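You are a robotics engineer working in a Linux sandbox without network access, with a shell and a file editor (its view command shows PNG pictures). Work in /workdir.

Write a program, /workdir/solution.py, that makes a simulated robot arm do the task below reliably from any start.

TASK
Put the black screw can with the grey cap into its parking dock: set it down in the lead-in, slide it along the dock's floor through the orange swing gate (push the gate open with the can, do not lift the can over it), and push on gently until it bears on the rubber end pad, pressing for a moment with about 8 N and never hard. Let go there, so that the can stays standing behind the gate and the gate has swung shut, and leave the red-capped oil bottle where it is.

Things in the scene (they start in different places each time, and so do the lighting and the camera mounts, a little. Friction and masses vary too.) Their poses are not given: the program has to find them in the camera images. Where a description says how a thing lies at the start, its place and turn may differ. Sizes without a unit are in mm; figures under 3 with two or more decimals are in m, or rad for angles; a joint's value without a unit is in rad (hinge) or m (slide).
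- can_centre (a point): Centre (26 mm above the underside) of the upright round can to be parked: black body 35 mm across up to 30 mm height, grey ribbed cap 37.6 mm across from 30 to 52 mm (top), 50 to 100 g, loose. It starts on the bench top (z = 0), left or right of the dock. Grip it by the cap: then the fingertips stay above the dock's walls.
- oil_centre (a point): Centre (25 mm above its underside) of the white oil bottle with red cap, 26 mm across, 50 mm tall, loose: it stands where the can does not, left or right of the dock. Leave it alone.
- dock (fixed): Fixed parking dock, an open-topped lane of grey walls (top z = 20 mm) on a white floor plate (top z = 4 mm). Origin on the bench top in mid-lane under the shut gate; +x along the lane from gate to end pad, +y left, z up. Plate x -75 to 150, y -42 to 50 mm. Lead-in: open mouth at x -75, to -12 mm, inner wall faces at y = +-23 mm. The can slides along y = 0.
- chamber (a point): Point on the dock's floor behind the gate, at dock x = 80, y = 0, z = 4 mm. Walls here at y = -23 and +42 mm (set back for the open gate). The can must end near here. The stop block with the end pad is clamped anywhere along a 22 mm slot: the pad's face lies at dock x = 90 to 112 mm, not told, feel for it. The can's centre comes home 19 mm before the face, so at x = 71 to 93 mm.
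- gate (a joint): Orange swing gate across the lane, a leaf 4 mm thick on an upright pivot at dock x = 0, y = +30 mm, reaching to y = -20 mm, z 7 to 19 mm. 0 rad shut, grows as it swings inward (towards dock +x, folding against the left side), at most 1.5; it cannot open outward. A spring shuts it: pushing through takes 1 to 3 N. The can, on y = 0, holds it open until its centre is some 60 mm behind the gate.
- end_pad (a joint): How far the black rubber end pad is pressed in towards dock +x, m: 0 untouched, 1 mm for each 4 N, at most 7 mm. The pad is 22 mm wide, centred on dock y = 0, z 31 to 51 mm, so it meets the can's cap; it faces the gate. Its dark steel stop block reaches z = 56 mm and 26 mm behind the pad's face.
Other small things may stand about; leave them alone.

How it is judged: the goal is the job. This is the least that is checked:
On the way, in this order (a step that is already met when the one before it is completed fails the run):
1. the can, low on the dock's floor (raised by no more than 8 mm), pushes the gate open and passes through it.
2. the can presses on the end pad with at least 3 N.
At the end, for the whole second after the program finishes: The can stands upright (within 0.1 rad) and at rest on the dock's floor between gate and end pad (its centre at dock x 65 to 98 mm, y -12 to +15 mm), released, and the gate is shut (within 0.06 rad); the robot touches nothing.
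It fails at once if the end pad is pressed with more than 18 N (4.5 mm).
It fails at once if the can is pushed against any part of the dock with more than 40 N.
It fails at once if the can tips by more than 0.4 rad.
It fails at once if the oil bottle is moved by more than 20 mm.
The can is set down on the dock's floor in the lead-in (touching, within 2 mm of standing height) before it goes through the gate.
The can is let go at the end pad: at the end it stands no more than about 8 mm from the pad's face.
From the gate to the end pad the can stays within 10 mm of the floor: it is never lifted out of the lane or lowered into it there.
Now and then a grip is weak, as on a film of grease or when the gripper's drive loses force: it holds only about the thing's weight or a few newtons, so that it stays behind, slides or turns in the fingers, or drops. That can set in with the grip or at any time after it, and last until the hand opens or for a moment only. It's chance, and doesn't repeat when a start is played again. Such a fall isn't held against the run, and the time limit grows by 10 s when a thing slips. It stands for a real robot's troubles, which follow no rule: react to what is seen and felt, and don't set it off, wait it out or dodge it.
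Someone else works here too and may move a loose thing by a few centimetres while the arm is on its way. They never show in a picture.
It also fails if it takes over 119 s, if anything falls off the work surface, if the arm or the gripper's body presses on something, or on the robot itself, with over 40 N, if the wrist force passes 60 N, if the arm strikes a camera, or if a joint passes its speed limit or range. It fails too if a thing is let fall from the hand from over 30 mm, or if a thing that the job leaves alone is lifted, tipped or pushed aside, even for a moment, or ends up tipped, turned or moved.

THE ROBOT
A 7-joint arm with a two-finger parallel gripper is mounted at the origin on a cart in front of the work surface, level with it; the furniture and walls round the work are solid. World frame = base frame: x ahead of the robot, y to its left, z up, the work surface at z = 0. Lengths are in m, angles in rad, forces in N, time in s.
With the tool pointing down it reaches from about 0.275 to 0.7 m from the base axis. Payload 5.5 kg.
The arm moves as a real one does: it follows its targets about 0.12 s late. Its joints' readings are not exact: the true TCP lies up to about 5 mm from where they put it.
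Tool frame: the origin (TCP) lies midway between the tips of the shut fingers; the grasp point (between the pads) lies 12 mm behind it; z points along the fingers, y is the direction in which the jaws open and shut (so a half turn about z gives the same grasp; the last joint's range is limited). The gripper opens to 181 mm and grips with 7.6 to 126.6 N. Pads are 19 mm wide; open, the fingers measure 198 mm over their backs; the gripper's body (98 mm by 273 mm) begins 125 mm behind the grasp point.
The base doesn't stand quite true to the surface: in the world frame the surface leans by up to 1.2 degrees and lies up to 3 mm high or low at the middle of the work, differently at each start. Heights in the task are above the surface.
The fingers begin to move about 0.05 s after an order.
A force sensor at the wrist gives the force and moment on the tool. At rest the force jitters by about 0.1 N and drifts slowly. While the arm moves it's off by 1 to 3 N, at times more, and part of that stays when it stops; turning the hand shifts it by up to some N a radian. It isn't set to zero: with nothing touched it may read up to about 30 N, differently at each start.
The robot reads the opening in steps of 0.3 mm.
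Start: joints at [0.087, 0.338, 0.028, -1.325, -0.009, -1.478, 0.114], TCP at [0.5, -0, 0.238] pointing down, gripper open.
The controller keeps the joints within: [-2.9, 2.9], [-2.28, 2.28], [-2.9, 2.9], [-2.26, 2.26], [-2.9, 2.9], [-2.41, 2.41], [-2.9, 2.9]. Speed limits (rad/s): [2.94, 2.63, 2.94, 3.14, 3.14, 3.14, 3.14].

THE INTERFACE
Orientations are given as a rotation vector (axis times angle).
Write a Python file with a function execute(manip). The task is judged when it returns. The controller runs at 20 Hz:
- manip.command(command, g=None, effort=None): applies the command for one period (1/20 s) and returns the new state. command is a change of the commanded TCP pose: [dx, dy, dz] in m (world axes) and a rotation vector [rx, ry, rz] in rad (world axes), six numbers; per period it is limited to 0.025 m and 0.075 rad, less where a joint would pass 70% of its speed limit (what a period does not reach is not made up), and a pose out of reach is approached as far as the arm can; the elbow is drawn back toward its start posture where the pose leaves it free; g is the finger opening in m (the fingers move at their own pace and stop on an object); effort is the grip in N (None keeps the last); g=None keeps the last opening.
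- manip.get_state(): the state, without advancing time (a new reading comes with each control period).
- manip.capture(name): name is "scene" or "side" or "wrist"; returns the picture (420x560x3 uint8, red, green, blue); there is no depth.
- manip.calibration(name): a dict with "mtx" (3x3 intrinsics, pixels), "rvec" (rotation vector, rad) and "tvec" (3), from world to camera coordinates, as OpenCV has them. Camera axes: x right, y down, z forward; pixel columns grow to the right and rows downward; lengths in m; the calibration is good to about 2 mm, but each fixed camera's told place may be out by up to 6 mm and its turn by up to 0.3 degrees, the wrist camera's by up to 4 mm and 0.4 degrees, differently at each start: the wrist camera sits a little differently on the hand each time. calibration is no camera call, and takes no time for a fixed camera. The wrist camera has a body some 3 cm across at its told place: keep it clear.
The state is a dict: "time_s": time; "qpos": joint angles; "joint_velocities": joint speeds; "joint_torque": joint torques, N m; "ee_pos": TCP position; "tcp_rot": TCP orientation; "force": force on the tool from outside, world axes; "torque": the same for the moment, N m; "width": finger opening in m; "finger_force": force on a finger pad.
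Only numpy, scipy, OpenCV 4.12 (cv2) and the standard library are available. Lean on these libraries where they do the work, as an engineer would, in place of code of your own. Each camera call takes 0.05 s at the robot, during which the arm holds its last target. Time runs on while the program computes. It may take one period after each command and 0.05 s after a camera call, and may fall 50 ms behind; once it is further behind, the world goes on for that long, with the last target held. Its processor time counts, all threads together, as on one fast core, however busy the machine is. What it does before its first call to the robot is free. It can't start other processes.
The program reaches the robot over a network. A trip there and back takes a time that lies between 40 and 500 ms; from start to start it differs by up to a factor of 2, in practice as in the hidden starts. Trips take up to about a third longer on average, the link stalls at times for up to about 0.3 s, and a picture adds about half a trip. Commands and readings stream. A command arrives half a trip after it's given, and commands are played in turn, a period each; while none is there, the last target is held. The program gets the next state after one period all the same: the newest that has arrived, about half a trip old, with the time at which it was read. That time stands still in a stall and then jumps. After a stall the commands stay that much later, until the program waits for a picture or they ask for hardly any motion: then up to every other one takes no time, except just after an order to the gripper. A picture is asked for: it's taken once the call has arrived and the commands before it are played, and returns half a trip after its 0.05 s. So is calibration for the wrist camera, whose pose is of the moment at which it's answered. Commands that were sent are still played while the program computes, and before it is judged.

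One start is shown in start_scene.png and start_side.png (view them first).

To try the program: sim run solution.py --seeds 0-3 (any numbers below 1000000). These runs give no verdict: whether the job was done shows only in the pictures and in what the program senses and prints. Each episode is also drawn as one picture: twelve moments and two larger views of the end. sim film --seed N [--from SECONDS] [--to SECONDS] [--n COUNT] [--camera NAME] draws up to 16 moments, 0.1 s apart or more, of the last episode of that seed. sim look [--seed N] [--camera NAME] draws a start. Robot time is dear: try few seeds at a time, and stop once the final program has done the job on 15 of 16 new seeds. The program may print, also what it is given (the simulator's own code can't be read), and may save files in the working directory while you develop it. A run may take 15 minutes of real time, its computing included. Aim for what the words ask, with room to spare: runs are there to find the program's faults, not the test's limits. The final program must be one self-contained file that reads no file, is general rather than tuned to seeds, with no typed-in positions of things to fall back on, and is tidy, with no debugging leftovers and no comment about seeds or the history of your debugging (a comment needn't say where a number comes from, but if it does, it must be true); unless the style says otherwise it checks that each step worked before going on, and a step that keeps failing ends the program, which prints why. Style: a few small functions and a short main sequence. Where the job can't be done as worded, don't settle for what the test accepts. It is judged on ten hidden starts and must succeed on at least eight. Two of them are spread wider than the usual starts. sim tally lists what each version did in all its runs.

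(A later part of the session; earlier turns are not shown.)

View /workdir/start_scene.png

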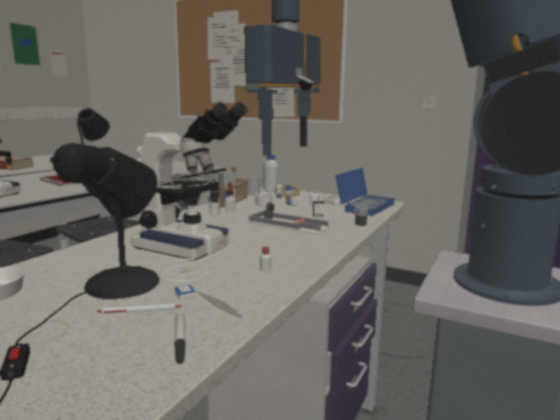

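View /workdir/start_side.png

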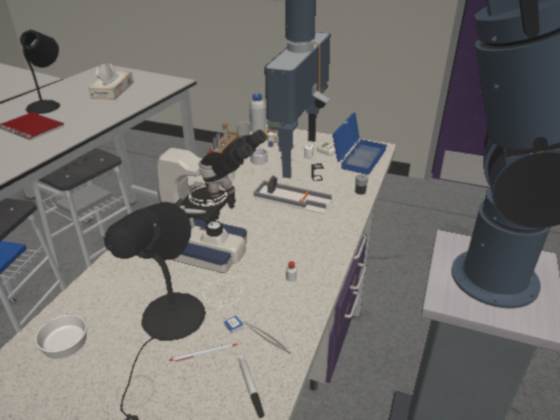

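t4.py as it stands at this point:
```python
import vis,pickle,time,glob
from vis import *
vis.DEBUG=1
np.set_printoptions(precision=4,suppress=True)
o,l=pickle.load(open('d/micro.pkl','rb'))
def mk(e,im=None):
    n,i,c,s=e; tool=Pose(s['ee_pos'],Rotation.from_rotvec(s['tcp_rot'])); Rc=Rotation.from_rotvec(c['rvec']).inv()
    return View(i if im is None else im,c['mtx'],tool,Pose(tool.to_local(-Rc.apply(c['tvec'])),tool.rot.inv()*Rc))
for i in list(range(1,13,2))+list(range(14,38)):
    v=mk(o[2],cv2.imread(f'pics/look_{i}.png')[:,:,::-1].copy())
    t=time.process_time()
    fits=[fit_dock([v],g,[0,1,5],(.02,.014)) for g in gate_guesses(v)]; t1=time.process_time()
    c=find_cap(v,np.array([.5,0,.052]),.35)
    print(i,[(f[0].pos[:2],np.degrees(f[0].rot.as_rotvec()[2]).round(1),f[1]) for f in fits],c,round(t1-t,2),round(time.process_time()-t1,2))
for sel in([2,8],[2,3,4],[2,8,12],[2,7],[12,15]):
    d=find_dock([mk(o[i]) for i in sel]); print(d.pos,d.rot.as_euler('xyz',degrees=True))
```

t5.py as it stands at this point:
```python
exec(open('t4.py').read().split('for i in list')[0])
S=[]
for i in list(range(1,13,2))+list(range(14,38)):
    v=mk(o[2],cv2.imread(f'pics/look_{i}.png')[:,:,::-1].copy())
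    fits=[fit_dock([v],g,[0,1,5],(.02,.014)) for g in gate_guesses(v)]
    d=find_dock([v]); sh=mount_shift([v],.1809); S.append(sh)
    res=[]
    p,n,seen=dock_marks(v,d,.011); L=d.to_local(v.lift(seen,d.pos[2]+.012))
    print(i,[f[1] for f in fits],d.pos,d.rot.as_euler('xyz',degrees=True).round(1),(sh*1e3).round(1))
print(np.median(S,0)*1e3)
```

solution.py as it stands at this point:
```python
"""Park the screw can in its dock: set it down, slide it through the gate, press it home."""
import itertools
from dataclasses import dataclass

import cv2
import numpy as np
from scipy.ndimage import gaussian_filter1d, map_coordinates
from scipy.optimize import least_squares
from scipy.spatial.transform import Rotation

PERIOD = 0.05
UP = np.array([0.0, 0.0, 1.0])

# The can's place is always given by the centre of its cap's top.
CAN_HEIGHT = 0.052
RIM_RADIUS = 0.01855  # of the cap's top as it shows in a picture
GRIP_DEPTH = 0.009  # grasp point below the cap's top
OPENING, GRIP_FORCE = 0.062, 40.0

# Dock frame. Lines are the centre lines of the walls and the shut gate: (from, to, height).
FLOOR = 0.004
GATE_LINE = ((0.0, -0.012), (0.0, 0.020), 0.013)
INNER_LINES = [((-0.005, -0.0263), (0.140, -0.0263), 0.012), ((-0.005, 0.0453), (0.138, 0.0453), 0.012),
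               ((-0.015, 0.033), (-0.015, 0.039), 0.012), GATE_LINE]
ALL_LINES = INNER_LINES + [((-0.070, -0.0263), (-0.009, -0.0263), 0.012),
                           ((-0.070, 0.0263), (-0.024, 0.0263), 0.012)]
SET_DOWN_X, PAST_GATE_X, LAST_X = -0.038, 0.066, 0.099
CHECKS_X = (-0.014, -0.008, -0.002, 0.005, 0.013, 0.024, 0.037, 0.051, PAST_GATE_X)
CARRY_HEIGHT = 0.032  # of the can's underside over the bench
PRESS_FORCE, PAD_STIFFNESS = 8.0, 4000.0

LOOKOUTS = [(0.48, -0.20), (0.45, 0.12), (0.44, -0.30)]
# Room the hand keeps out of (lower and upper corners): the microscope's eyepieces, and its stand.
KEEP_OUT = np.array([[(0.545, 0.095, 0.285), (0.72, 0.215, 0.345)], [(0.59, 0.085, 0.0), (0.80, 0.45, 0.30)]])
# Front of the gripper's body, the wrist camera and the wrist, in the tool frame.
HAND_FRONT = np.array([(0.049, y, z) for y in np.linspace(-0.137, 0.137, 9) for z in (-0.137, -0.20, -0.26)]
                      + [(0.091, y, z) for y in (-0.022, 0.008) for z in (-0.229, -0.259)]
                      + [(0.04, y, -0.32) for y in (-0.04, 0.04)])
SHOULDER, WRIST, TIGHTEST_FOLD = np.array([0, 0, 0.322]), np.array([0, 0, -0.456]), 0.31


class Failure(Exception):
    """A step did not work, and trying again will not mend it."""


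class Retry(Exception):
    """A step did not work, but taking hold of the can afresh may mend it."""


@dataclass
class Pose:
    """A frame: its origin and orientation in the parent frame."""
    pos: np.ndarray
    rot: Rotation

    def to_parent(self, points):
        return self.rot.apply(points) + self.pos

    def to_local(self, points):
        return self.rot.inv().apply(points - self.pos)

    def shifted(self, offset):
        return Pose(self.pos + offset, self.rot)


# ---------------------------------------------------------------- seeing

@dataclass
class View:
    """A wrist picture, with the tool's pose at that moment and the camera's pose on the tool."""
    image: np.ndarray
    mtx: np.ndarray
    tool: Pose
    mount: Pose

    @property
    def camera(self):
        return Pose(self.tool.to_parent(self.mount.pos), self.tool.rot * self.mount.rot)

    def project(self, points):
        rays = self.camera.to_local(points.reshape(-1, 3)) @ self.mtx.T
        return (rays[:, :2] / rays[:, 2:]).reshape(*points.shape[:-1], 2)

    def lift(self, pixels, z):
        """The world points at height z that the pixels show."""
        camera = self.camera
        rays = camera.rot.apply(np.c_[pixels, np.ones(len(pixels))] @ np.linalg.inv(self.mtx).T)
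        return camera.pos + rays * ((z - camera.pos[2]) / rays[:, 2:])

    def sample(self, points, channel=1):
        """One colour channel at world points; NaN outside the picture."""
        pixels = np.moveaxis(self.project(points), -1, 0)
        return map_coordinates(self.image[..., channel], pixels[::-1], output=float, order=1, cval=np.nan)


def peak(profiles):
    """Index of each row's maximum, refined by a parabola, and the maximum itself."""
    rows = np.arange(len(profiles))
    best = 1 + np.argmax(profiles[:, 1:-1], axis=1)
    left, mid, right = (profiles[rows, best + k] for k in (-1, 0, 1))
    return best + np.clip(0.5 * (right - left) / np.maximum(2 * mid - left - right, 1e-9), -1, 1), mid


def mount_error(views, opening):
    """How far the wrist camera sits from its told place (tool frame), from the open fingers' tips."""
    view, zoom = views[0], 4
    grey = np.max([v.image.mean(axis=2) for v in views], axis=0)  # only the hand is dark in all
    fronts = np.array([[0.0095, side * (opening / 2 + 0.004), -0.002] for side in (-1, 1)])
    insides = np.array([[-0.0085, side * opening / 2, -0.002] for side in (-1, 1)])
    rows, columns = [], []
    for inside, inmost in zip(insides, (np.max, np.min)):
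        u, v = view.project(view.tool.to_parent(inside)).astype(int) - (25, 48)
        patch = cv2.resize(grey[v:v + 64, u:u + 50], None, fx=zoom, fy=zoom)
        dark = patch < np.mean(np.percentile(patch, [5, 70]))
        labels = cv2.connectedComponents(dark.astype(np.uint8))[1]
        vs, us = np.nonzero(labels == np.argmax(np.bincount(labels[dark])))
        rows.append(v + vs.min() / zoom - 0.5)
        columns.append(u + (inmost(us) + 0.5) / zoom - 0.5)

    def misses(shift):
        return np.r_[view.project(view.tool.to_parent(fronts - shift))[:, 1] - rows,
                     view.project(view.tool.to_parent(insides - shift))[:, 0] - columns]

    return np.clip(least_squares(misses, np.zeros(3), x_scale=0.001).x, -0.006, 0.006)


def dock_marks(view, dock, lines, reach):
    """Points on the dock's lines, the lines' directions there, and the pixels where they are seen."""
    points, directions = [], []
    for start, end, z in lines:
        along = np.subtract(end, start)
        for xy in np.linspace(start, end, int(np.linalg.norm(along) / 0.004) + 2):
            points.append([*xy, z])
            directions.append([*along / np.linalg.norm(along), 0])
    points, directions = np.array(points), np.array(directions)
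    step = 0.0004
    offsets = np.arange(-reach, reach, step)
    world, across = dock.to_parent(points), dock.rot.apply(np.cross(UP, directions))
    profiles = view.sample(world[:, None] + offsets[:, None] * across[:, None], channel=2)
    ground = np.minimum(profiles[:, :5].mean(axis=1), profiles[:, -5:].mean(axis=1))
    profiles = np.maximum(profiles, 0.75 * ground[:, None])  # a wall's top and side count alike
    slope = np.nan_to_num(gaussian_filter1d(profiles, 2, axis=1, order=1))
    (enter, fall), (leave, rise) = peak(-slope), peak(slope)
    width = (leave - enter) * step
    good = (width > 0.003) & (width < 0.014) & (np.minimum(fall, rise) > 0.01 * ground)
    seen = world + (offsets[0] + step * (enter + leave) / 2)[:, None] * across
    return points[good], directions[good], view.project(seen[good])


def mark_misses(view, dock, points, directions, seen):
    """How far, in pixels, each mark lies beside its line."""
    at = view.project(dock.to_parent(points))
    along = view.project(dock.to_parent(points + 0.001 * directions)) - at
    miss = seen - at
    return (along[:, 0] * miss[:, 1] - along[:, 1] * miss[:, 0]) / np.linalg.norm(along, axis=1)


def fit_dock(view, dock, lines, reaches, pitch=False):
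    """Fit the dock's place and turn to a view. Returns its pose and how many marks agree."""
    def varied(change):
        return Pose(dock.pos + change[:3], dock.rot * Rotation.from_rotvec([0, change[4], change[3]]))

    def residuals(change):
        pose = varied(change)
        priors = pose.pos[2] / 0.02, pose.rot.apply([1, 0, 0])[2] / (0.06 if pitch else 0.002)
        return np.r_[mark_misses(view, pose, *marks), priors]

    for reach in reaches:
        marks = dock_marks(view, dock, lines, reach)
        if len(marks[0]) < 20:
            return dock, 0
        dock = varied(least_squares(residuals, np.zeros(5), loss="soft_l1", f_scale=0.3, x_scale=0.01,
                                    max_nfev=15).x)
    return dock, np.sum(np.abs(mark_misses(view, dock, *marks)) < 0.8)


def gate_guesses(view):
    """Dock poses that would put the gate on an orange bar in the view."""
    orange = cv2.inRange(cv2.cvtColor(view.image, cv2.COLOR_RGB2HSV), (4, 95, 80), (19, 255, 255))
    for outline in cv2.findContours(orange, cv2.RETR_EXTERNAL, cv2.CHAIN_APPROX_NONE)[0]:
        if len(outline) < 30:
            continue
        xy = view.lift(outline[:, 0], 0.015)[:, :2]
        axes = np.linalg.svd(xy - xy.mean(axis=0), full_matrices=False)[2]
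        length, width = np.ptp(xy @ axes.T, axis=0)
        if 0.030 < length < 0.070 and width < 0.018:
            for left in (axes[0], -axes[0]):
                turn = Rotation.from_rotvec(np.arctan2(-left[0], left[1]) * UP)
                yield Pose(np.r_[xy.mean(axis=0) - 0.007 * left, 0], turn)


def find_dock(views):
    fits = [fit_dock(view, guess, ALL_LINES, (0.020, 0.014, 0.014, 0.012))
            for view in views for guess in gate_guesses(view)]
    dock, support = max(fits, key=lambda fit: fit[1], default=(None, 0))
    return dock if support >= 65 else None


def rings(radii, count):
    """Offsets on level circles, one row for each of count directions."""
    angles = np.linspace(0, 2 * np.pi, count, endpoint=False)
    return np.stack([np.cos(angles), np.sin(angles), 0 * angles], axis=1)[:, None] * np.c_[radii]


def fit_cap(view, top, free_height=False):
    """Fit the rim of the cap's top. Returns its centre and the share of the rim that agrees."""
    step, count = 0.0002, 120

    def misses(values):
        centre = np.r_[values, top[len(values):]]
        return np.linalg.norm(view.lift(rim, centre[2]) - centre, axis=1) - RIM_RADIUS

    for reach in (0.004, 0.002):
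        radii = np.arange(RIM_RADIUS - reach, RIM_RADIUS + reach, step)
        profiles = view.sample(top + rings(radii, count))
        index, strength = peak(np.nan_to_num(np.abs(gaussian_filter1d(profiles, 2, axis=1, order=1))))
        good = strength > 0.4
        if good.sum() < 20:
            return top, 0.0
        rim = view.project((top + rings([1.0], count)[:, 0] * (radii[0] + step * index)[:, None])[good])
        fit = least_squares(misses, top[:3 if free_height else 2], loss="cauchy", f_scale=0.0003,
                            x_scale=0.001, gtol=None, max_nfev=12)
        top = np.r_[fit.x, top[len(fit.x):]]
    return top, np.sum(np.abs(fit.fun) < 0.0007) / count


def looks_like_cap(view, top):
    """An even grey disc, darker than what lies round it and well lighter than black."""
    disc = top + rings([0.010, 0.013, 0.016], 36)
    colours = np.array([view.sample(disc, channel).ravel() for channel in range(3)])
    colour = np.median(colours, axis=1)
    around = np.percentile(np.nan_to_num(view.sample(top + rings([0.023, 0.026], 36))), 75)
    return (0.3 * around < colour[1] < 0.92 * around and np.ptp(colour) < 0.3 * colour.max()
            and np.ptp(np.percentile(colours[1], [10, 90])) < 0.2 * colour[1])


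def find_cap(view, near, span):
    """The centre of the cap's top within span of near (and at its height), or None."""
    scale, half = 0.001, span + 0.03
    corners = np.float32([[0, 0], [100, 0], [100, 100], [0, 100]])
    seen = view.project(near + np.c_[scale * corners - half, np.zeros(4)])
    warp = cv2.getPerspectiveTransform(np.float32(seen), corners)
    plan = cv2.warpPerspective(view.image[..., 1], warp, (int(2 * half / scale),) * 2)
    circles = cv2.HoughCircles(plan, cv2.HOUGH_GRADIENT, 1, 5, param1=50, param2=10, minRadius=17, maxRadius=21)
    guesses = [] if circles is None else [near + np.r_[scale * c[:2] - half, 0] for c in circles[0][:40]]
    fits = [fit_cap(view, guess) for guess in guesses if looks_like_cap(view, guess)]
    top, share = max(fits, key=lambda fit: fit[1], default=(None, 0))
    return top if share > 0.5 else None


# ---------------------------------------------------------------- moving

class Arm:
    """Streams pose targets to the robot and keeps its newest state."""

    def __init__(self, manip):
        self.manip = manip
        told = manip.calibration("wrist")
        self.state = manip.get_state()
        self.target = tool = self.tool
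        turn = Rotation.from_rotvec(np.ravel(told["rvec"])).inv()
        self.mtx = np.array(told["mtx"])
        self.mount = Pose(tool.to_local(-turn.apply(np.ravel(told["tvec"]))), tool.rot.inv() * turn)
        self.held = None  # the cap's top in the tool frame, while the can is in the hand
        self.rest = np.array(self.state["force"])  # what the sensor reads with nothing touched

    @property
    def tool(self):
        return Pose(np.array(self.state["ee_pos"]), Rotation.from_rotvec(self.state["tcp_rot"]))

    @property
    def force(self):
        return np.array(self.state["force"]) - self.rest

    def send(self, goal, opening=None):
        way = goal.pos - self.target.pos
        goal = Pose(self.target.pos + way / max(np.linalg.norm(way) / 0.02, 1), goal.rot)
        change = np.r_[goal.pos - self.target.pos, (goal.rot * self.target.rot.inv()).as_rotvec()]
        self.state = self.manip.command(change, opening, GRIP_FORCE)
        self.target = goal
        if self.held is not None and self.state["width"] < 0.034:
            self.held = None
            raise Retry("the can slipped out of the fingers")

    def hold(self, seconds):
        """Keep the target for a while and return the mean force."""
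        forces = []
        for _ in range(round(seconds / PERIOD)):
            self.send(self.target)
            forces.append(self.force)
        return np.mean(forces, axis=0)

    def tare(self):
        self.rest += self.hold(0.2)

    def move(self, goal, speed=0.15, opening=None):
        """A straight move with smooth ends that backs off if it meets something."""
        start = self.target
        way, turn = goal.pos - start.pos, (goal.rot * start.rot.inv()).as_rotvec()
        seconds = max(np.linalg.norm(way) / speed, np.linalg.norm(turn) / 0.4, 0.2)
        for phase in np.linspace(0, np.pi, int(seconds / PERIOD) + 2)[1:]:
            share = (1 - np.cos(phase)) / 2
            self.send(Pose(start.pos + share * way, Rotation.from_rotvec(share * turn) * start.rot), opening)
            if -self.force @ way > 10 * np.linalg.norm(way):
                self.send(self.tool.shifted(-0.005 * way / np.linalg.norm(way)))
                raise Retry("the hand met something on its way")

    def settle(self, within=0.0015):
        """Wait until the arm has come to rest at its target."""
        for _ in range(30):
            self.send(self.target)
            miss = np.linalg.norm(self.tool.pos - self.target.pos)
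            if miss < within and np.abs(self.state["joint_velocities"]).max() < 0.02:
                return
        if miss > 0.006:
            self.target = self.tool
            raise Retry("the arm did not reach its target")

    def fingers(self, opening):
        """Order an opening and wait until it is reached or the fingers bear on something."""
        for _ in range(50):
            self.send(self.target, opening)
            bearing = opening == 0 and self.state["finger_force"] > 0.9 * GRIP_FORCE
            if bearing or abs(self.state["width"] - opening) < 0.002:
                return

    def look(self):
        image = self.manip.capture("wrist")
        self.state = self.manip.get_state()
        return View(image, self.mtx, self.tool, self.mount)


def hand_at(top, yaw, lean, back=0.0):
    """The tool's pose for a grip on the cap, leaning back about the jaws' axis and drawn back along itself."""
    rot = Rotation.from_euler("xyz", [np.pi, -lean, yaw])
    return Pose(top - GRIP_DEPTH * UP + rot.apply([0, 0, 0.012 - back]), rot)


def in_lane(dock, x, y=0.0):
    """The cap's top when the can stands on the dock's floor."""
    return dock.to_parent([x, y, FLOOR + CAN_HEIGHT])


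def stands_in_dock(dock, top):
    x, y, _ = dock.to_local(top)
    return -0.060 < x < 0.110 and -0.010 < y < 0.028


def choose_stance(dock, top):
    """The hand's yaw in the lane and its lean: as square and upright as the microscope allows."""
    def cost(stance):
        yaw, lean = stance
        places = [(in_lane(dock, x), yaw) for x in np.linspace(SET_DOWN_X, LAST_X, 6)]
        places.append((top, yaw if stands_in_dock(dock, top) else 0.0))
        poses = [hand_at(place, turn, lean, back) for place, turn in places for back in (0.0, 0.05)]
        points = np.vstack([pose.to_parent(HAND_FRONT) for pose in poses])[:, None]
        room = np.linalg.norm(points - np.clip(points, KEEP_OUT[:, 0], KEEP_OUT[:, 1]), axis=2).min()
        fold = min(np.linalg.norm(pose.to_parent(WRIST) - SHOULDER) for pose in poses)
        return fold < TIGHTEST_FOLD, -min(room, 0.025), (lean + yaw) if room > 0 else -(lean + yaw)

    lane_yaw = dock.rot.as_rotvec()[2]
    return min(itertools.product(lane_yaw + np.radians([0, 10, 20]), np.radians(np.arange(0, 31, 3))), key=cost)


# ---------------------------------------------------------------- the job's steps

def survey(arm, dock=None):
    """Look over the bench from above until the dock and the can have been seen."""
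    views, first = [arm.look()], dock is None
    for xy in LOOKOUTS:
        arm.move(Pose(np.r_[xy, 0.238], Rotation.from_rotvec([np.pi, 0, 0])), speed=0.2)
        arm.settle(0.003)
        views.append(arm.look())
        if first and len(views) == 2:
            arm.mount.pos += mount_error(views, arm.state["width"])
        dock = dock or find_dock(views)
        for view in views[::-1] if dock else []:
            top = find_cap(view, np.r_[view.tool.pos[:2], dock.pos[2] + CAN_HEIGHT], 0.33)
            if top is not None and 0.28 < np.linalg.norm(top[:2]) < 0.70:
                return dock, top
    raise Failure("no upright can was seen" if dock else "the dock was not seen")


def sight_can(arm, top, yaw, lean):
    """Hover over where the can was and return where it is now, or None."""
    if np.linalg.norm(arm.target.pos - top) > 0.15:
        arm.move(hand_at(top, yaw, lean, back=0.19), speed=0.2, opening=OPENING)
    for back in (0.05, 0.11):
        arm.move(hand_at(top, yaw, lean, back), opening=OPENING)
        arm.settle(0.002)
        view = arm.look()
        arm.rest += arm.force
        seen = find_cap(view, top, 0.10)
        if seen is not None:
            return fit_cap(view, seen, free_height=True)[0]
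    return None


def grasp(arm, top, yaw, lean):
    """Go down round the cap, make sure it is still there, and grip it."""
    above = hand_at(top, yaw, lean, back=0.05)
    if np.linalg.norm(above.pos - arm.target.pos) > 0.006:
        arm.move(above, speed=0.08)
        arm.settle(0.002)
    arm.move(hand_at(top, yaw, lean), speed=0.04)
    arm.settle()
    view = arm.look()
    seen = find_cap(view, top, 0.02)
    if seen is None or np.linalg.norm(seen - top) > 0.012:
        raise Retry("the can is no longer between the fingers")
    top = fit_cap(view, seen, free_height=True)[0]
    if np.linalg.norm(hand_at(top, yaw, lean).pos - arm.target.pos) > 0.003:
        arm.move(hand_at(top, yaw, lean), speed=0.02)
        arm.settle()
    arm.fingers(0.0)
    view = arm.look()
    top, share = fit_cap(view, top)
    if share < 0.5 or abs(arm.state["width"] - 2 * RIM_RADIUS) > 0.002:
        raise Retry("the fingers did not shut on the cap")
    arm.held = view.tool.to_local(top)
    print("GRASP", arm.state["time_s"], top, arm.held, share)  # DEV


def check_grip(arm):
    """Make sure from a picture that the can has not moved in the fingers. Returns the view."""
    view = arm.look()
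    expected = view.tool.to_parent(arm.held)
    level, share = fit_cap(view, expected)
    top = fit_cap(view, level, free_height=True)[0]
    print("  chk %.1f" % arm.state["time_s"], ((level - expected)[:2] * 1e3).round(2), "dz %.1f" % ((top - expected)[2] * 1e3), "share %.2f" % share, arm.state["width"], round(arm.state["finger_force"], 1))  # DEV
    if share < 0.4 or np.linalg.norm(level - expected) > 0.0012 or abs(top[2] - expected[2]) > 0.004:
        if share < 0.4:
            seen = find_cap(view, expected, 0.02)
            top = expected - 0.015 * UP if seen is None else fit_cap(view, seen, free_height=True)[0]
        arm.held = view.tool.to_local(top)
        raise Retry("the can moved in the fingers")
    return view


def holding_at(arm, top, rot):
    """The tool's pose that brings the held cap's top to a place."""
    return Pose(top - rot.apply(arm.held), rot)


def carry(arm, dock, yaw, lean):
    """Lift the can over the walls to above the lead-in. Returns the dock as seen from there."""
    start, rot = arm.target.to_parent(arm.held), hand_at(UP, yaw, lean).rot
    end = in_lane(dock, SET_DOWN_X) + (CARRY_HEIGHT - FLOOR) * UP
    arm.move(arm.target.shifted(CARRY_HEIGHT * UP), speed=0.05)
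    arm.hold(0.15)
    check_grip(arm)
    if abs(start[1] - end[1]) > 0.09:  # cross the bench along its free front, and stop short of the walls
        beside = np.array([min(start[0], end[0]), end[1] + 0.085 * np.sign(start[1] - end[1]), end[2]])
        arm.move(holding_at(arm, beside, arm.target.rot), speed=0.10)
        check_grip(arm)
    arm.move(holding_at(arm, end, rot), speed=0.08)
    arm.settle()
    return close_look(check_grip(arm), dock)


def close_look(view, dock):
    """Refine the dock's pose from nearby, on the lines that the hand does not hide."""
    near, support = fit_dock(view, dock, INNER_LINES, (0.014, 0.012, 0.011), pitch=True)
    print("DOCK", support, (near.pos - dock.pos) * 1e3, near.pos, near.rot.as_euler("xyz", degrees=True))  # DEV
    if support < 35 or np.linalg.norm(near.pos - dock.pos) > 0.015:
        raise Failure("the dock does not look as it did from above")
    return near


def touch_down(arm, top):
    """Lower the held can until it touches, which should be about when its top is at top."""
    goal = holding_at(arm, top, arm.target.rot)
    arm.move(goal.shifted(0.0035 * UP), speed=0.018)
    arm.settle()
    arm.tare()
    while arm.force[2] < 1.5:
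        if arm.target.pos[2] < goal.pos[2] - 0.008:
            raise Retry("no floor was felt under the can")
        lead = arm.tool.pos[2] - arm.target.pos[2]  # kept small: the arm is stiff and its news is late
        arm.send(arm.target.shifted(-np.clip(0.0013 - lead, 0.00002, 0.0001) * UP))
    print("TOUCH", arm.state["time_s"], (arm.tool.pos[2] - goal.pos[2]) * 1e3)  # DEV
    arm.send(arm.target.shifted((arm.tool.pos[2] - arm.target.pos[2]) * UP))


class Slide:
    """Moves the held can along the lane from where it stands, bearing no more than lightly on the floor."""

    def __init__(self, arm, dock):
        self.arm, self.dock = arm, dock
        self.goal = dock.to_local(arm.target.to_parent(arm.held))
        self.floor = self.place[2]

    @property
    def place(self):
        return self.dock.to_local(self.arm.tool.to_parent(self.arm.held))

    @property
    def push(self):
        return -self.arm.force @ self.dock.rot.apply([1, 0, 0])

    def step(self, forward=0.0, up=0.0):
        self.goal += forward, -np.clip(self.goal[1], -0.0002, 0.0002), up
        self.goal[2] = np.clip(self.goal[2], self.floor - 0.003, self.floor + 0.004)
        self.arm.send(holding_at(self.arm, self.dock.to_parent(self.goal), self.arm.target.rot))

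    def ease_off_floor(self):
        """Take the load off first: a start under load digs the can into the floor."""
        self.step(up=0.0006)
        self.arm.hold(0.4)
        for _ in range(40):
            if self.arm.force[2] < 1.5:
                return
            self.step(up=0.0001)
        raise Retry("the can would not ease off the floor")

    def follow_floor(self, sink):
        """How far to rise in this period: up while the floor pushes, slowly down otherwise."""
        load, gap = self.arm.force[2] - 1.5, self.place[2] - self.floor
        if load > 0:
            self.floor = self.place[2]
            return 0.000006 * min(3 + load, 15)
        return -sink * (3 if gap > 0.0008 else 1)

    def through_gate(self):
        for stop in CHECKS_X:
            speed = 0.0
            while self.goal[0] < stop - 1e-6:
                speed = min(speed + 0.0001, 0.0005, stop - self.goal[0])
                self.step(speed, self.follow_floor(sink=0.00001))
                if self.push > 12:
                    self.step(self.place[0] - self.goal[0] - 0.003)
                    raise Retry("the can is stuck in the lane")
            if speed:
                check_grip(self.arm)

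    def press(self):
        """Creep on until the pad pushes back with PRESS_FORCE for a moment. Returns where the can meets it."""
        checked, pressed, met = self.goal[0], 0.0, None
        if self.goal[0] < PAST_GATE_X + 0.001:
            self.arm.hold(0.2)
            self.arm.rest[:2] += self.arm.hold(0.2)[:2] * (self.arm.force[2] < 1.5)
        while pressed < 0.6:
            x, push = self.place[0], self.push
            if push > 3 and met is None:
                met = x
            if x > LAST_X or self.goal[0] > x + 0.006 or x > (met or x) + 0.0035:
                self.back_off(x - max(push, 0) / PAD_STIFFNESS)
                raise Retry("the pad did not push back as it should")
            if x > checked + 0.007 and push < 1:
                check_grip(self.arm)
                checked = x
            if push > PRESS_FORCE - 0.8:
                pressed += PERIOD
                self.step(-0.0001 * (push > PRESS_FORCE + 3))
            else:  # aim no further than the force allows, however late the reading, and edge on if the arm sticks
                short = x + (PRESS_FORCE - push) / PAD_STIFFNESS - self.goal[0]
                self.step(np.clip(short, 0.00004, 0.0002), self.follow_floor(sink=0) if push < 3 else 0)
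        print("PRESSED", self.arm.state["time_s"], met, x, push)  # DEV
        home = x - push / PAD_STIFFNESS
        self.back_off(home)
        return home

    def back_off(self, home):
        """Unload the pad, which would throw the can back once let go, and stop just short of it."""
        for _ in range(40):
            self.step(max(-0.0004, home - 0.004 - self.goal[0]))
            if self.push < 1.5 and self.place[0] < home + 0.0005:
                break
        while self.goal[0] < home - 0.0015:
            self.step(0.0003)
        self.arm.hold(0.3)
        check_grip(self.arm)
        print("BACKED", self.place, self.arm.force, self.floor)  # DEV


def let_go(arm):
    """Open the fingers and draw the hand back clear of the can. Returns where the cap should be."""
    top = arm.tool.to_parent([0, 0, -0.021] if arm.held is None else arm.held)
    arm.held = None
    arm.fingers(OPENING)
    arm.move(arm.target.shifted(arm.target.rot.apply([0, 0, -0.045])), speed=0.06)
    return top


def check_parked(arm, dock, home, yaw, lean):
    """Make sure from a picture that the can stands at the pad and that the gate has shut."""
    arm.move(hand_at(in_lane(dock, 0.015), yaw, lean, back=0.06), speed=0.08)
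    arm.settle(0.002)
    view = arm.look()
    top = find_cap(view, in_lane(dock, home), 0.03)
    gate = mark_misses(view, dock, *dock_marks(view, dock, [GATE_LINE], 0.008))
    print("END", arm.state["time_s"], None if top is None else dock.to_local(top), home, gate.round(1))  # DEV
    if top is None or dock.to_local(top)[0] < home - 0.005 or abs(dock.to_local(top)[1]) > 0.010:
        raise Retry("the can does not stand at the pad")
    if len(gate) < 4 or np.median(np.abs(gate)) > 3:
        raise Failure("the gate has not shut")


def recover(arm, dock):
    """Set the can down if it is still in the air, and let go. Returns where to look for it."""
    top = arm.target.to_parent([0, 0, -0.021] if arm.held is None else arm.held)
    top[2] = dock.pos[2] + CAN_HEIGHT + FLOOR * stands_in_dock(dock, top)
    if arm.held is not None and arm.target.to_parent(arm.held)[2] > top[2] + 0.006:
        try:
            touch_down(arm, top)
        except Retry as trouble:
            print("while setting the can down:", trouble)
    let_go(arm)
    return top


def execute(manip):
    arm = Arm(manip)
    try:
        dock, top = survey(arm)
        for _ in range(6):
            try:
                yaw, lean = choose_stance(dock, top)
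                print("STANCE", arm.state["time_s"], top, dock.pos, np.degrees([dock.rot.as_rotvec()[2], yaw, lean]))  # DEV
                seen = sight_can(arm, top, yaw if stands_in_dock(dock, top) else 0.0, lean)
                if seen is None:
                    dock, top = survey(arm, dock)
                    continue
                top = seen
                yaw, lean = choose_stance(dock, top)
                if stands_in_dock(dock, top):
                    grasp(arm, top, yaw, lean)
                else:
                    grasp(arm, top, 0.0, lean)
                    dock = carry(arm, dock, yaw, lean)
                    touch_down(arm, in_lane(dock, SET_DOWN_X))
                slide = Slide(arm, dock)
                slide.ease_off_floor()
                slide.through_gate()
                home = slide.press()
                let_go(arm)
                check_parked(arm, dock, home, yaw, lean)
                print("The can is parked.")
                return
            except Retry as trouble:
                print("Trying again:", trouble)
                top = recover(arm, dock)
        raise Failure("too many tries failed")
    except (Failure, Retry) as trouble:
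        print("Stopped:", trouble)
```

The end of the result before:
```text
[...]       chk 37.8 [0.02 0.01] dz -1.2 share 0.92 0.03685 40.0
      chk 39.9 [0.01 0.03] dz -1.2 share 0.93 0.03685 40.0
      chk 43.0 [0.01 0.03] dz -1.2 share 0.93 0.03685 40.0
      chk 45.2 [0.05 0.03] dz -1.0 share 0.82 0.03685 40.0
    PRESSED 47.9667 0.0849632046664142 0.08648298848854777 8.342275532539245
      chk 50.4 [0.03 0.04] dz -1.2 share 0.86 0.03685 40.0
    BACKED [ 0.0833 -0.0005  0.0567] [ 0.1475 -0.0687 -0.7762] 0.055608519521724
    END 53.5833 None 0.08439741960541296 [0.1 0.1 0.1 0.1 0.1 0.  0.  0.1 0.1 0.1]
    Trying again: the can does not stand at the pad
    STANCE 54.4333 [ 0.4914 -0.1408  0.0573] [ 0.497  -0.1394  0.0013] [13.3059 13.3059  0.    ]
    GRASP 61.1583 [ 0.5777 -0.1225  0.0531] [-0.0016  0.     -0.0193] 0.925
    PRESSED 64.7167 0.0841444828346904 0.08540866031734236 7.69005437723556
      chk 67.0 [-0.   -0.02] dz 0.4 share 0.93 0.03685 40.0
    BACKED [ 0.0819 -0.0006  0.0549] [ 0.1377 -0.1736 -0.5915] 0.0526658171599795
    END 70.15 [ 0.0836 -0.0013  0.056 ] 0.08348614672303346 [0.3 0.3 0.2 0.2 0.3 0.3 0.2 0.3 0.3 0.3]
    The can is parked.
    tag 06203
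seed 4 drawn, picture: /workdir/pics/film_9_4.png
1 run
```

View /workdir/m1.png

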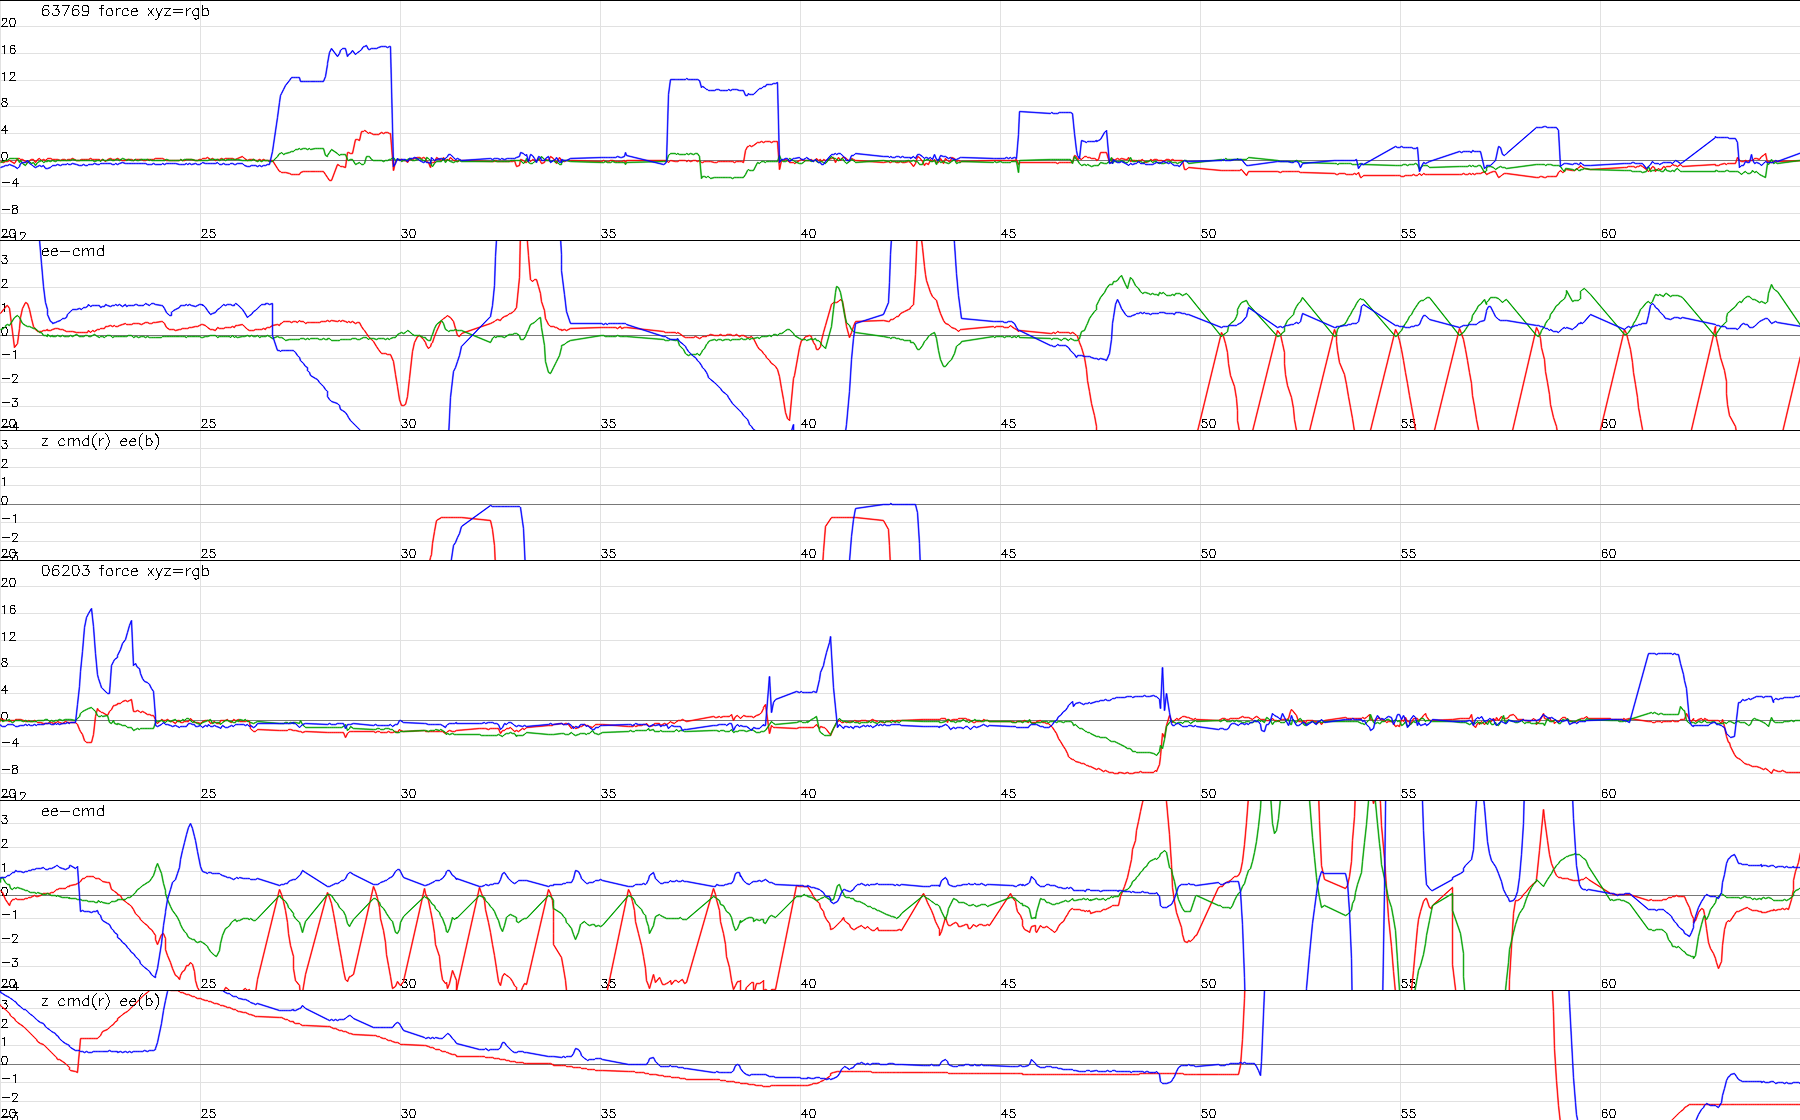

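```bash
cd /workdir; cat > lib.py <<'E'
import solution,pickle,sys
from solution import *
np.set_printoptions(precision=2,suppress=True,linewidth=200)
def load(tag):
    log,pics,cal=pickle.load(open(f'd/r{tag}.pkl','rb'))
    tp=lambda s:Pose(s['ee_pos'],Rotation.from_rotvec(s['tcp_rot']))
    t=tp(pics[0][1]); Rc=Rotation.from_rotvec(cal['rvec']).inv(); m=Pose(t.to_local(-Rc.apply(cal['tvec'])),t.rot.inv()*Rc)
    V=[View(i,cal['mtx'],tp(s),m) for i,s in pics]
    m.pos=m.pos+mount_error(V[:2],.1809)
    for v,(i,s) in zip(V,pics): v.t=s['time_s']
    return V,log
def near(V,t): return min(V,key=lambda v:abs(v.t-t))
E
cat > t8.py <<'E'
from lib import *
V,_=load('06203'); W,_=load('63769')
v=near(V,53.5); top=np.array([.579,-.121,.0573])
print(looks_like_cap(v,fit_cap(v,top)[0]),fit_cap(v,top),fit_cap(v,top,True),find_cap(v,top,.03))
ims=[]
for v,top in [(v,top),(near(W,12.4),None),(near(W,14),None),(near(W,19.6),None)]:
    if top is None: top=v.tool.to_parent([0,0,-.0209])
    top=fit_cap(v,top)[0]
    radii=np.arange(.012,.025,.0002); p=v.sample(top+rings(radii,120))
    u,w=v.project(top).astype(int); a=cv2.resize(v.image[w-50:w+50,u-50:u+50,::-1],(400,400),interpolation=cv2.INTER_CUBIC)
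    b=cv2.cvtColor(cv2.resize(p.T.astype('u1'),(400,260)),cv2.COLOR_GRAY2BGR); b[131,::4]=(0,0,255)
    ims.append(np.vstack([a,b])); print(p[0,::3].round(),p[60,::3].round(),p[45,::3].round(),sep='\n')
cv2.imwrite('m1.png',np.hstack(ims))
E
python3 t8.py
```

View /workdir/m1.png

```text
True (array([ 0.58, -0.12,  0.06]), np.float64(0.8333333333333334)) (array([ 0.58, -0.12,  0.05]), np.float64(0.9)) [ 0.58 -0.12  0.06]
[154. 153. 153. 154. 154. 155. 155. 154. 150. 134. 110.  82.  59.  48.  43.  43.  42.  42.  42.  43.  44.  44.]
[161. 162. 162. 162. 162. 162. 161. 158. 151. 138. 116.  95.  77.  67.  65.  64.  61.  56.  50.  45.  42.  41.]
[161. 161. 160. 161. 161. 161. 160. 154. 144. 127. 111. 106. 135. 170. 202. 217. 223. 225. 225. 225. 225. 225.]
[166. 166. 166. 166. 166. 165. 166. 166. 165. 157. 141. 121. 100.  87.  83.  83.  83.  82.  77.  67.  56.  52.]
[158. 157. 156. 155. 154. 154. 154. 153. 154. 157. 169. 193. 212. 221. 225. 226. 224. 217. 202. 178. 149. 126.]
[160. 160. 159. 159. 158. 157. 157. 156. 155. 154. 161. 185. 206. 216. 219. 219. 220. 222. 222. 221. 218. 214.]
[174. 174. 174. 174. 173. 173. 173. 174. 171. 162. 145. 124. 103.  91.  87.  87.  88.  86.  80.  68.  58.  55.]
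[166. 164. 163. 163. 162. 161. 160. 161. 158. 148. 128. 114. 117. 121. 123. 123. 123. 122. 122. 122. 122. 123.]
[167. 167. 166. 166. 165. 165. 164. 164. 161. 157. 155. 162. 166. 157. 144. 130. 122. 118. 118. 121. 122. 122.]
[141. 141. 141. 141. 142. 141. 141. 140. 138. 130. 117.  99.  82.  72.  69.  68.  69.  66.  59.  50.  44.  42.]
[134. 135. 135. 134. 134. 133. 132. 131. 130. 129. 140. 163. 179. 185. 185. 184. 184. 185. 185. 185. 188. 192.]
[136. 136. 135. 134. 133. 133. 133. 133. 131. 131. 141. 160. 178. 186. 188. 191. 194. 194. 194. 192. 190. 189.]
```

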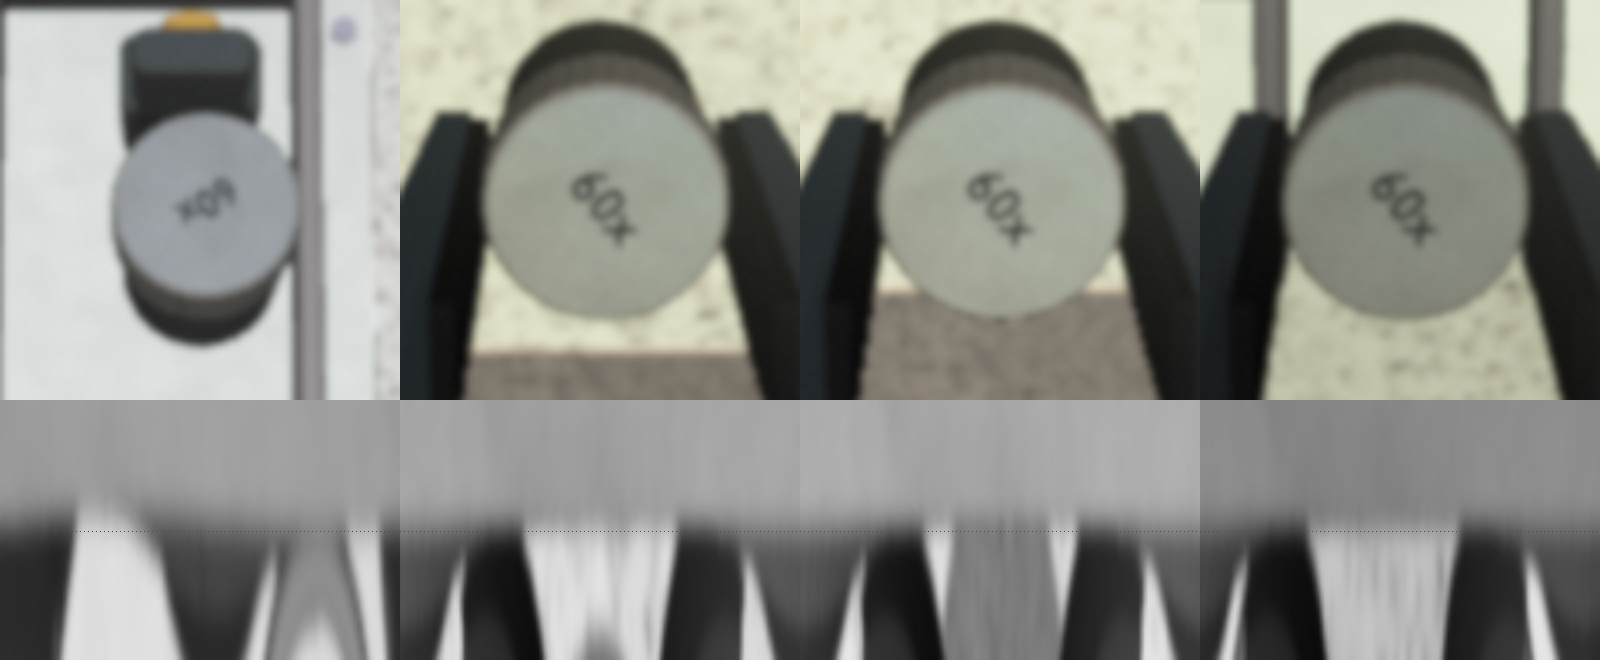

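```bash
cd /workdir; cat > ed.py <<'E'
s=open('solution.py').read()
def rep(a,b):
    global s
    assert s.count(a)==1,a
    s=s.replace(a,b)
def between(a,b,new):
    global s
    i=s.index(a); j=s.index(b,i); s=s[:i]+new+s[j:]
def save(): open('solution.py','w').write(s)
E
python3 - <<'E'
exec(open('ed.py').read())
between("def find_cap","    fits = [fit_cap(view, guess)",'''def rim_centres(plan, radius):
    """Pixels round which edges best form a circle of this radius, dark on light or light on dark."""
    slope = cv2.Sobel(plan, cv2.CV_32F, 1, 0) + 1j * cv2.Sobel(plan, cv2.CV_32F, 0, 1)
    edges = slope ** 2 / (np.abs(slope) ** 2 + 30 ** 2)  # squaring drops the edge's sign
    steps = np.arange(-int(radius) - 3, int(radius) + 4)
    offsets = steps + 1j * steps[:, None]
    rim = np.exp(2j * np.angle(offsets) - (np.abs(offsets) - radius) ** 2 / 2)
    score = cv2.filter2D(edges.real, -1, rim.real) + cv2.filter2D(edges.imag, -1, rim.imag)
    rows, columns = np.nonzero((score == cv2.dilate(score, np.ones((7, 7)))) & (score > 0.25 * np.abs(rim).sum()))
    return np.c_[columns, rows][np.argsort(-score[rows, columns])[:12]]


def find_cap(view, near, span):
    """The centre of the cap's top within span of near (and at its height), or None."""
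    scale, half = 0.001, span + 0.025
    corners = np.float32([[0, 0], [100, 0], [100, 100], [0, 100]])
    seen = view.project(near + np.c_[scale * corners - half, np.zeros(4)])
    warp = cv2.getPerspectiveTransform(np.float32(seen), corners)
    plan = cv2.warpPerspective(view.image[..., 1], warp, (int(2 * half / scale),) * 2)
    guesses = [near + np.r_[scale * centre - half, 0] for centre in rim_centres(plan, RIM_RADIUS / scale)]
''')
rep("abs(top[2] - expected[2]) > 0.004","abs(top[2] - expected[2]) > 0.006")
rep('''    return close_look(check_grip(arm), dock)
''','''    view = check_grip(arm)
    arm.held = view.tool.to_local(fit_cap(view, view.tool.to_parent(arm.held), free_height=True)[0])
    return close_look(view, dock)
''')
rep("goal.shifted(0.0035 * UP)","goal.shifted(0.0025 * UP)")
rep("goal.pos[2] - 0.008","goal.pos[2] - 0.010")
rep("= -0.038, 0.066","= -0.042, 0.066")
between("    def ease_off_floor","    def through_gate",'''    def ease_off_floor(self):
        """Take the load off first, up and ahead: the joints' friction holds it against a small lift alone."""
        for _ in range(30):
            if self.arm.force[2] < 1.5:
                return
            self.step(0.0002, 0.0002)
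        raise Retry("the can would not ease off the floor")

    def follow_floor(self, sink):
        """How far to rise in this period: up while the floor pushes, slowly down otherwise."""
        load, gap = self.arm.force[2] - 1.5, self.goal[2] - self.floor
        if load > 0:
            self.floor = self.place[2]
            return 0.000006 * min(3 + load, 15)
        return -0.0001 if gap > 0.0006 else -sink

''')
rep('''        self.step(up''' if 0 else "self.floor + 0.004)","self.floor + 0.0045)")
save()
E
cat > t9.py <<'E'
from lib import *
import time
o,l=pickle.load(open('d/micro.pkl','rb'))
def mk(e,im=None):
    n,i,c,s=e; tool=Pose(s['ee_pos'],Rotation.from_rotvec(s['tcp_rot'])); Rc=Rotation.from_rotvec(c['rvec']).inv()
    return View(i if im is None else im,c['mtx'],tool,Pose(tool.to_local(-Rc.apply(c['tvec'])),tool.rot.inv()*Rc))
for i in list(range(1,13,2))+list(range(14,38)):
    v=mk(o[2],cv2.imread(f'pics/look_{i}.png')[:,:,::-1].copy()); t=time.process_time()
    c=find_cap(v,np.array([.5,0,.052]),.33); t=time.process_time()-t; d=find_dock([v])
    print(i,c if c is None else (c*1e3,round(fit_cap(v,c)[1],2)),round(t,2),d and (d.pos*1e3,np.degrees(d.rot.as_rotvec()[2]).round()), np.degrees(choose_stance(d,c if c is not None else np.array([.42,-.3,.05]))) if d else '')
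for i in range(2,9): print(find_cap(mk(o[i]),np.r_[o[i][3]['ee_pos'][:2],.052],.33))
E
python3 t9.py | sed 's/np.float64//g;s/array//g'
```

```text
1 (([456.95,  64.26,  52.  ]), (0.82)) 0.06 (([ 533.34, -182.06,   -9.06]), (-7.0)) [-6.64  9.  ]
3 None 0.05 (([ 584.09, -115.71,   -7.02]), (-16.0)) [-15.83   0.  ]
5 None 0.05 (([ 507.1 , -148.57,  -11.22]), (-10.0)) [-10.01   0.  ]
7 (([469.8 ,  61.02,  52.  ]), (0.57)) 0.06 (([ 457.91, -202.89,  -12.66]), (-1.0)) [-0.56  9.  ]
9 (([497.27,  74.72,  52.  ]), (0.86)) 0.06 (([ 496.59, -136.33,   -7.14]), (14.0)) [13.66 18.  ]
11 (([464.87, 107.45,  52.  ]), (0.84)) 0.06 (([ 538.31, -181.91,  -15.08]), (-11.0)) [-10.51   9.  ]
14 (([521.95, 222.97,  52.  ]), (0.84)) 0.05 (([608.55, -79.38,  -8.43]), (-15.0)) [ 5.27 24.  ]
15 None 0.05 (([ 583.22, -102.82,   -7.85]), (-19.0)) [-19.34   0.  ]
16 None 0.05 (([ 487.31, -224.42,   -1.63]), (2.0)) [2.15 0.  ]
17 (([513.65, 154.1 ,  52.  ]), (0.85)) 0.06 (([ 584.69, -158.71,   -5.5 ]), (-11.0)) [-11.11  21.  ]
18 None 0.06 (([ 600.9 , -104.98,   -3.05]), (9.0)) [9.26 0.  ]
19 (([403.92, 152.55,  52.  ]), (0.83)) 0.06 (([496.41,   4.38,  -6.82]), (-19.0)) [ 1.37 21.  ]
20 None 0.05 (([ 535.23, -153.33,    0.77]), (-8.0)) [-8.26  0.  ]
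21 (([532.62,  98.06,  52.  ]), (0.87)) 0.05 (([ 598.29, -116.45,   -4.67]), (-18.0)) [-17.52  27.  ]
22 None 0.05 (([529.78, -41.46,  -1.69]), (-18.0)) [ 2.39 27.  ]
23 (([ 459.69, -233.85,   52.  ]), (0.6)) 0.06 (([502.94, -88.36,  -7.23]), (-19.0)) [-18.55   0.  ]
24 None 0.05 None 
25 (([516.56,  97.6 ,  52.  ]), (0.86)) 0.05 (([ 443.51, -103.46,    0.13]), (-17.0)) [-16.83  18.  ]
26 None 0.05 (([ 545.55, -130.16,   -7.69]), (3.0)) [2.53 0.  ]
27 None 0.05 (([569.9 , -66.6 ,   1.22]), (-16.0)) [ 3.55 24.  ]
28 (([499.43, 127.99,  52.  ]), (0.89)) 0.05 (([460.58, -97.32,  -6.98]), (-2.0)) [-2.2 18. ]
29 None 0.05 (([ 578.25, -101.47,   -4.12]), (5.0)) [5. 0.]
30 (([ 485.48, -248.15,   52.  ]), (0.78)) 0.06 (([ 568.48, -124.11,   -7.08]), (4.0)) [4.13 0.  ]
31 None 0.05 (([472.39, -99.21,  -7.29]), (-9.0)) [-9.16  0.  ]
32 (([453.85, 276.49,  52.  ]), (0.82)) 0.05 (([570.2 , -29.65,  -1.53]), (-19.0)) [ 0.95 30.  ]
33 (([438.71,  55.14,  52.  ]), (0.79)) 0.05 (([532.64, -62.51,  -1.  ]), (-0.0)) [19.68 21.  ]
34 (([445.63,  75.46,  52.  ]), (0.61)) 0.06 (([ 526.06, -108.83,   -3.44]), (0.0)) [0.14 6.  ]
35 (([ 504.66, -247.12,   52.  ]), (0.76)) 0.06 (([ 547.52, -107.99,   -3.57]), (3.0)) [2.77 0.  ]
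36 (([457.27, 138.56,  52.  ]), (0.81)) 0.05 (([ 466.15, -135.46,   -6.22]), (-4.0)) [-4.41  9.  ]
37 (([474.16, 210.7 ,  52.  ]), (0.88)) 0.06 (([591.52, -75.99,  -6.71]), (-12.0)) [-1.6 24. ]
[0.45 0.28 0.05]
[0.46 0.28 0.05]
[0.46 0.28 0.05]
[0.45 0.28 0.05]
[0.45 0.28 0.05]
[0.46 0.28 0.05]
None
```

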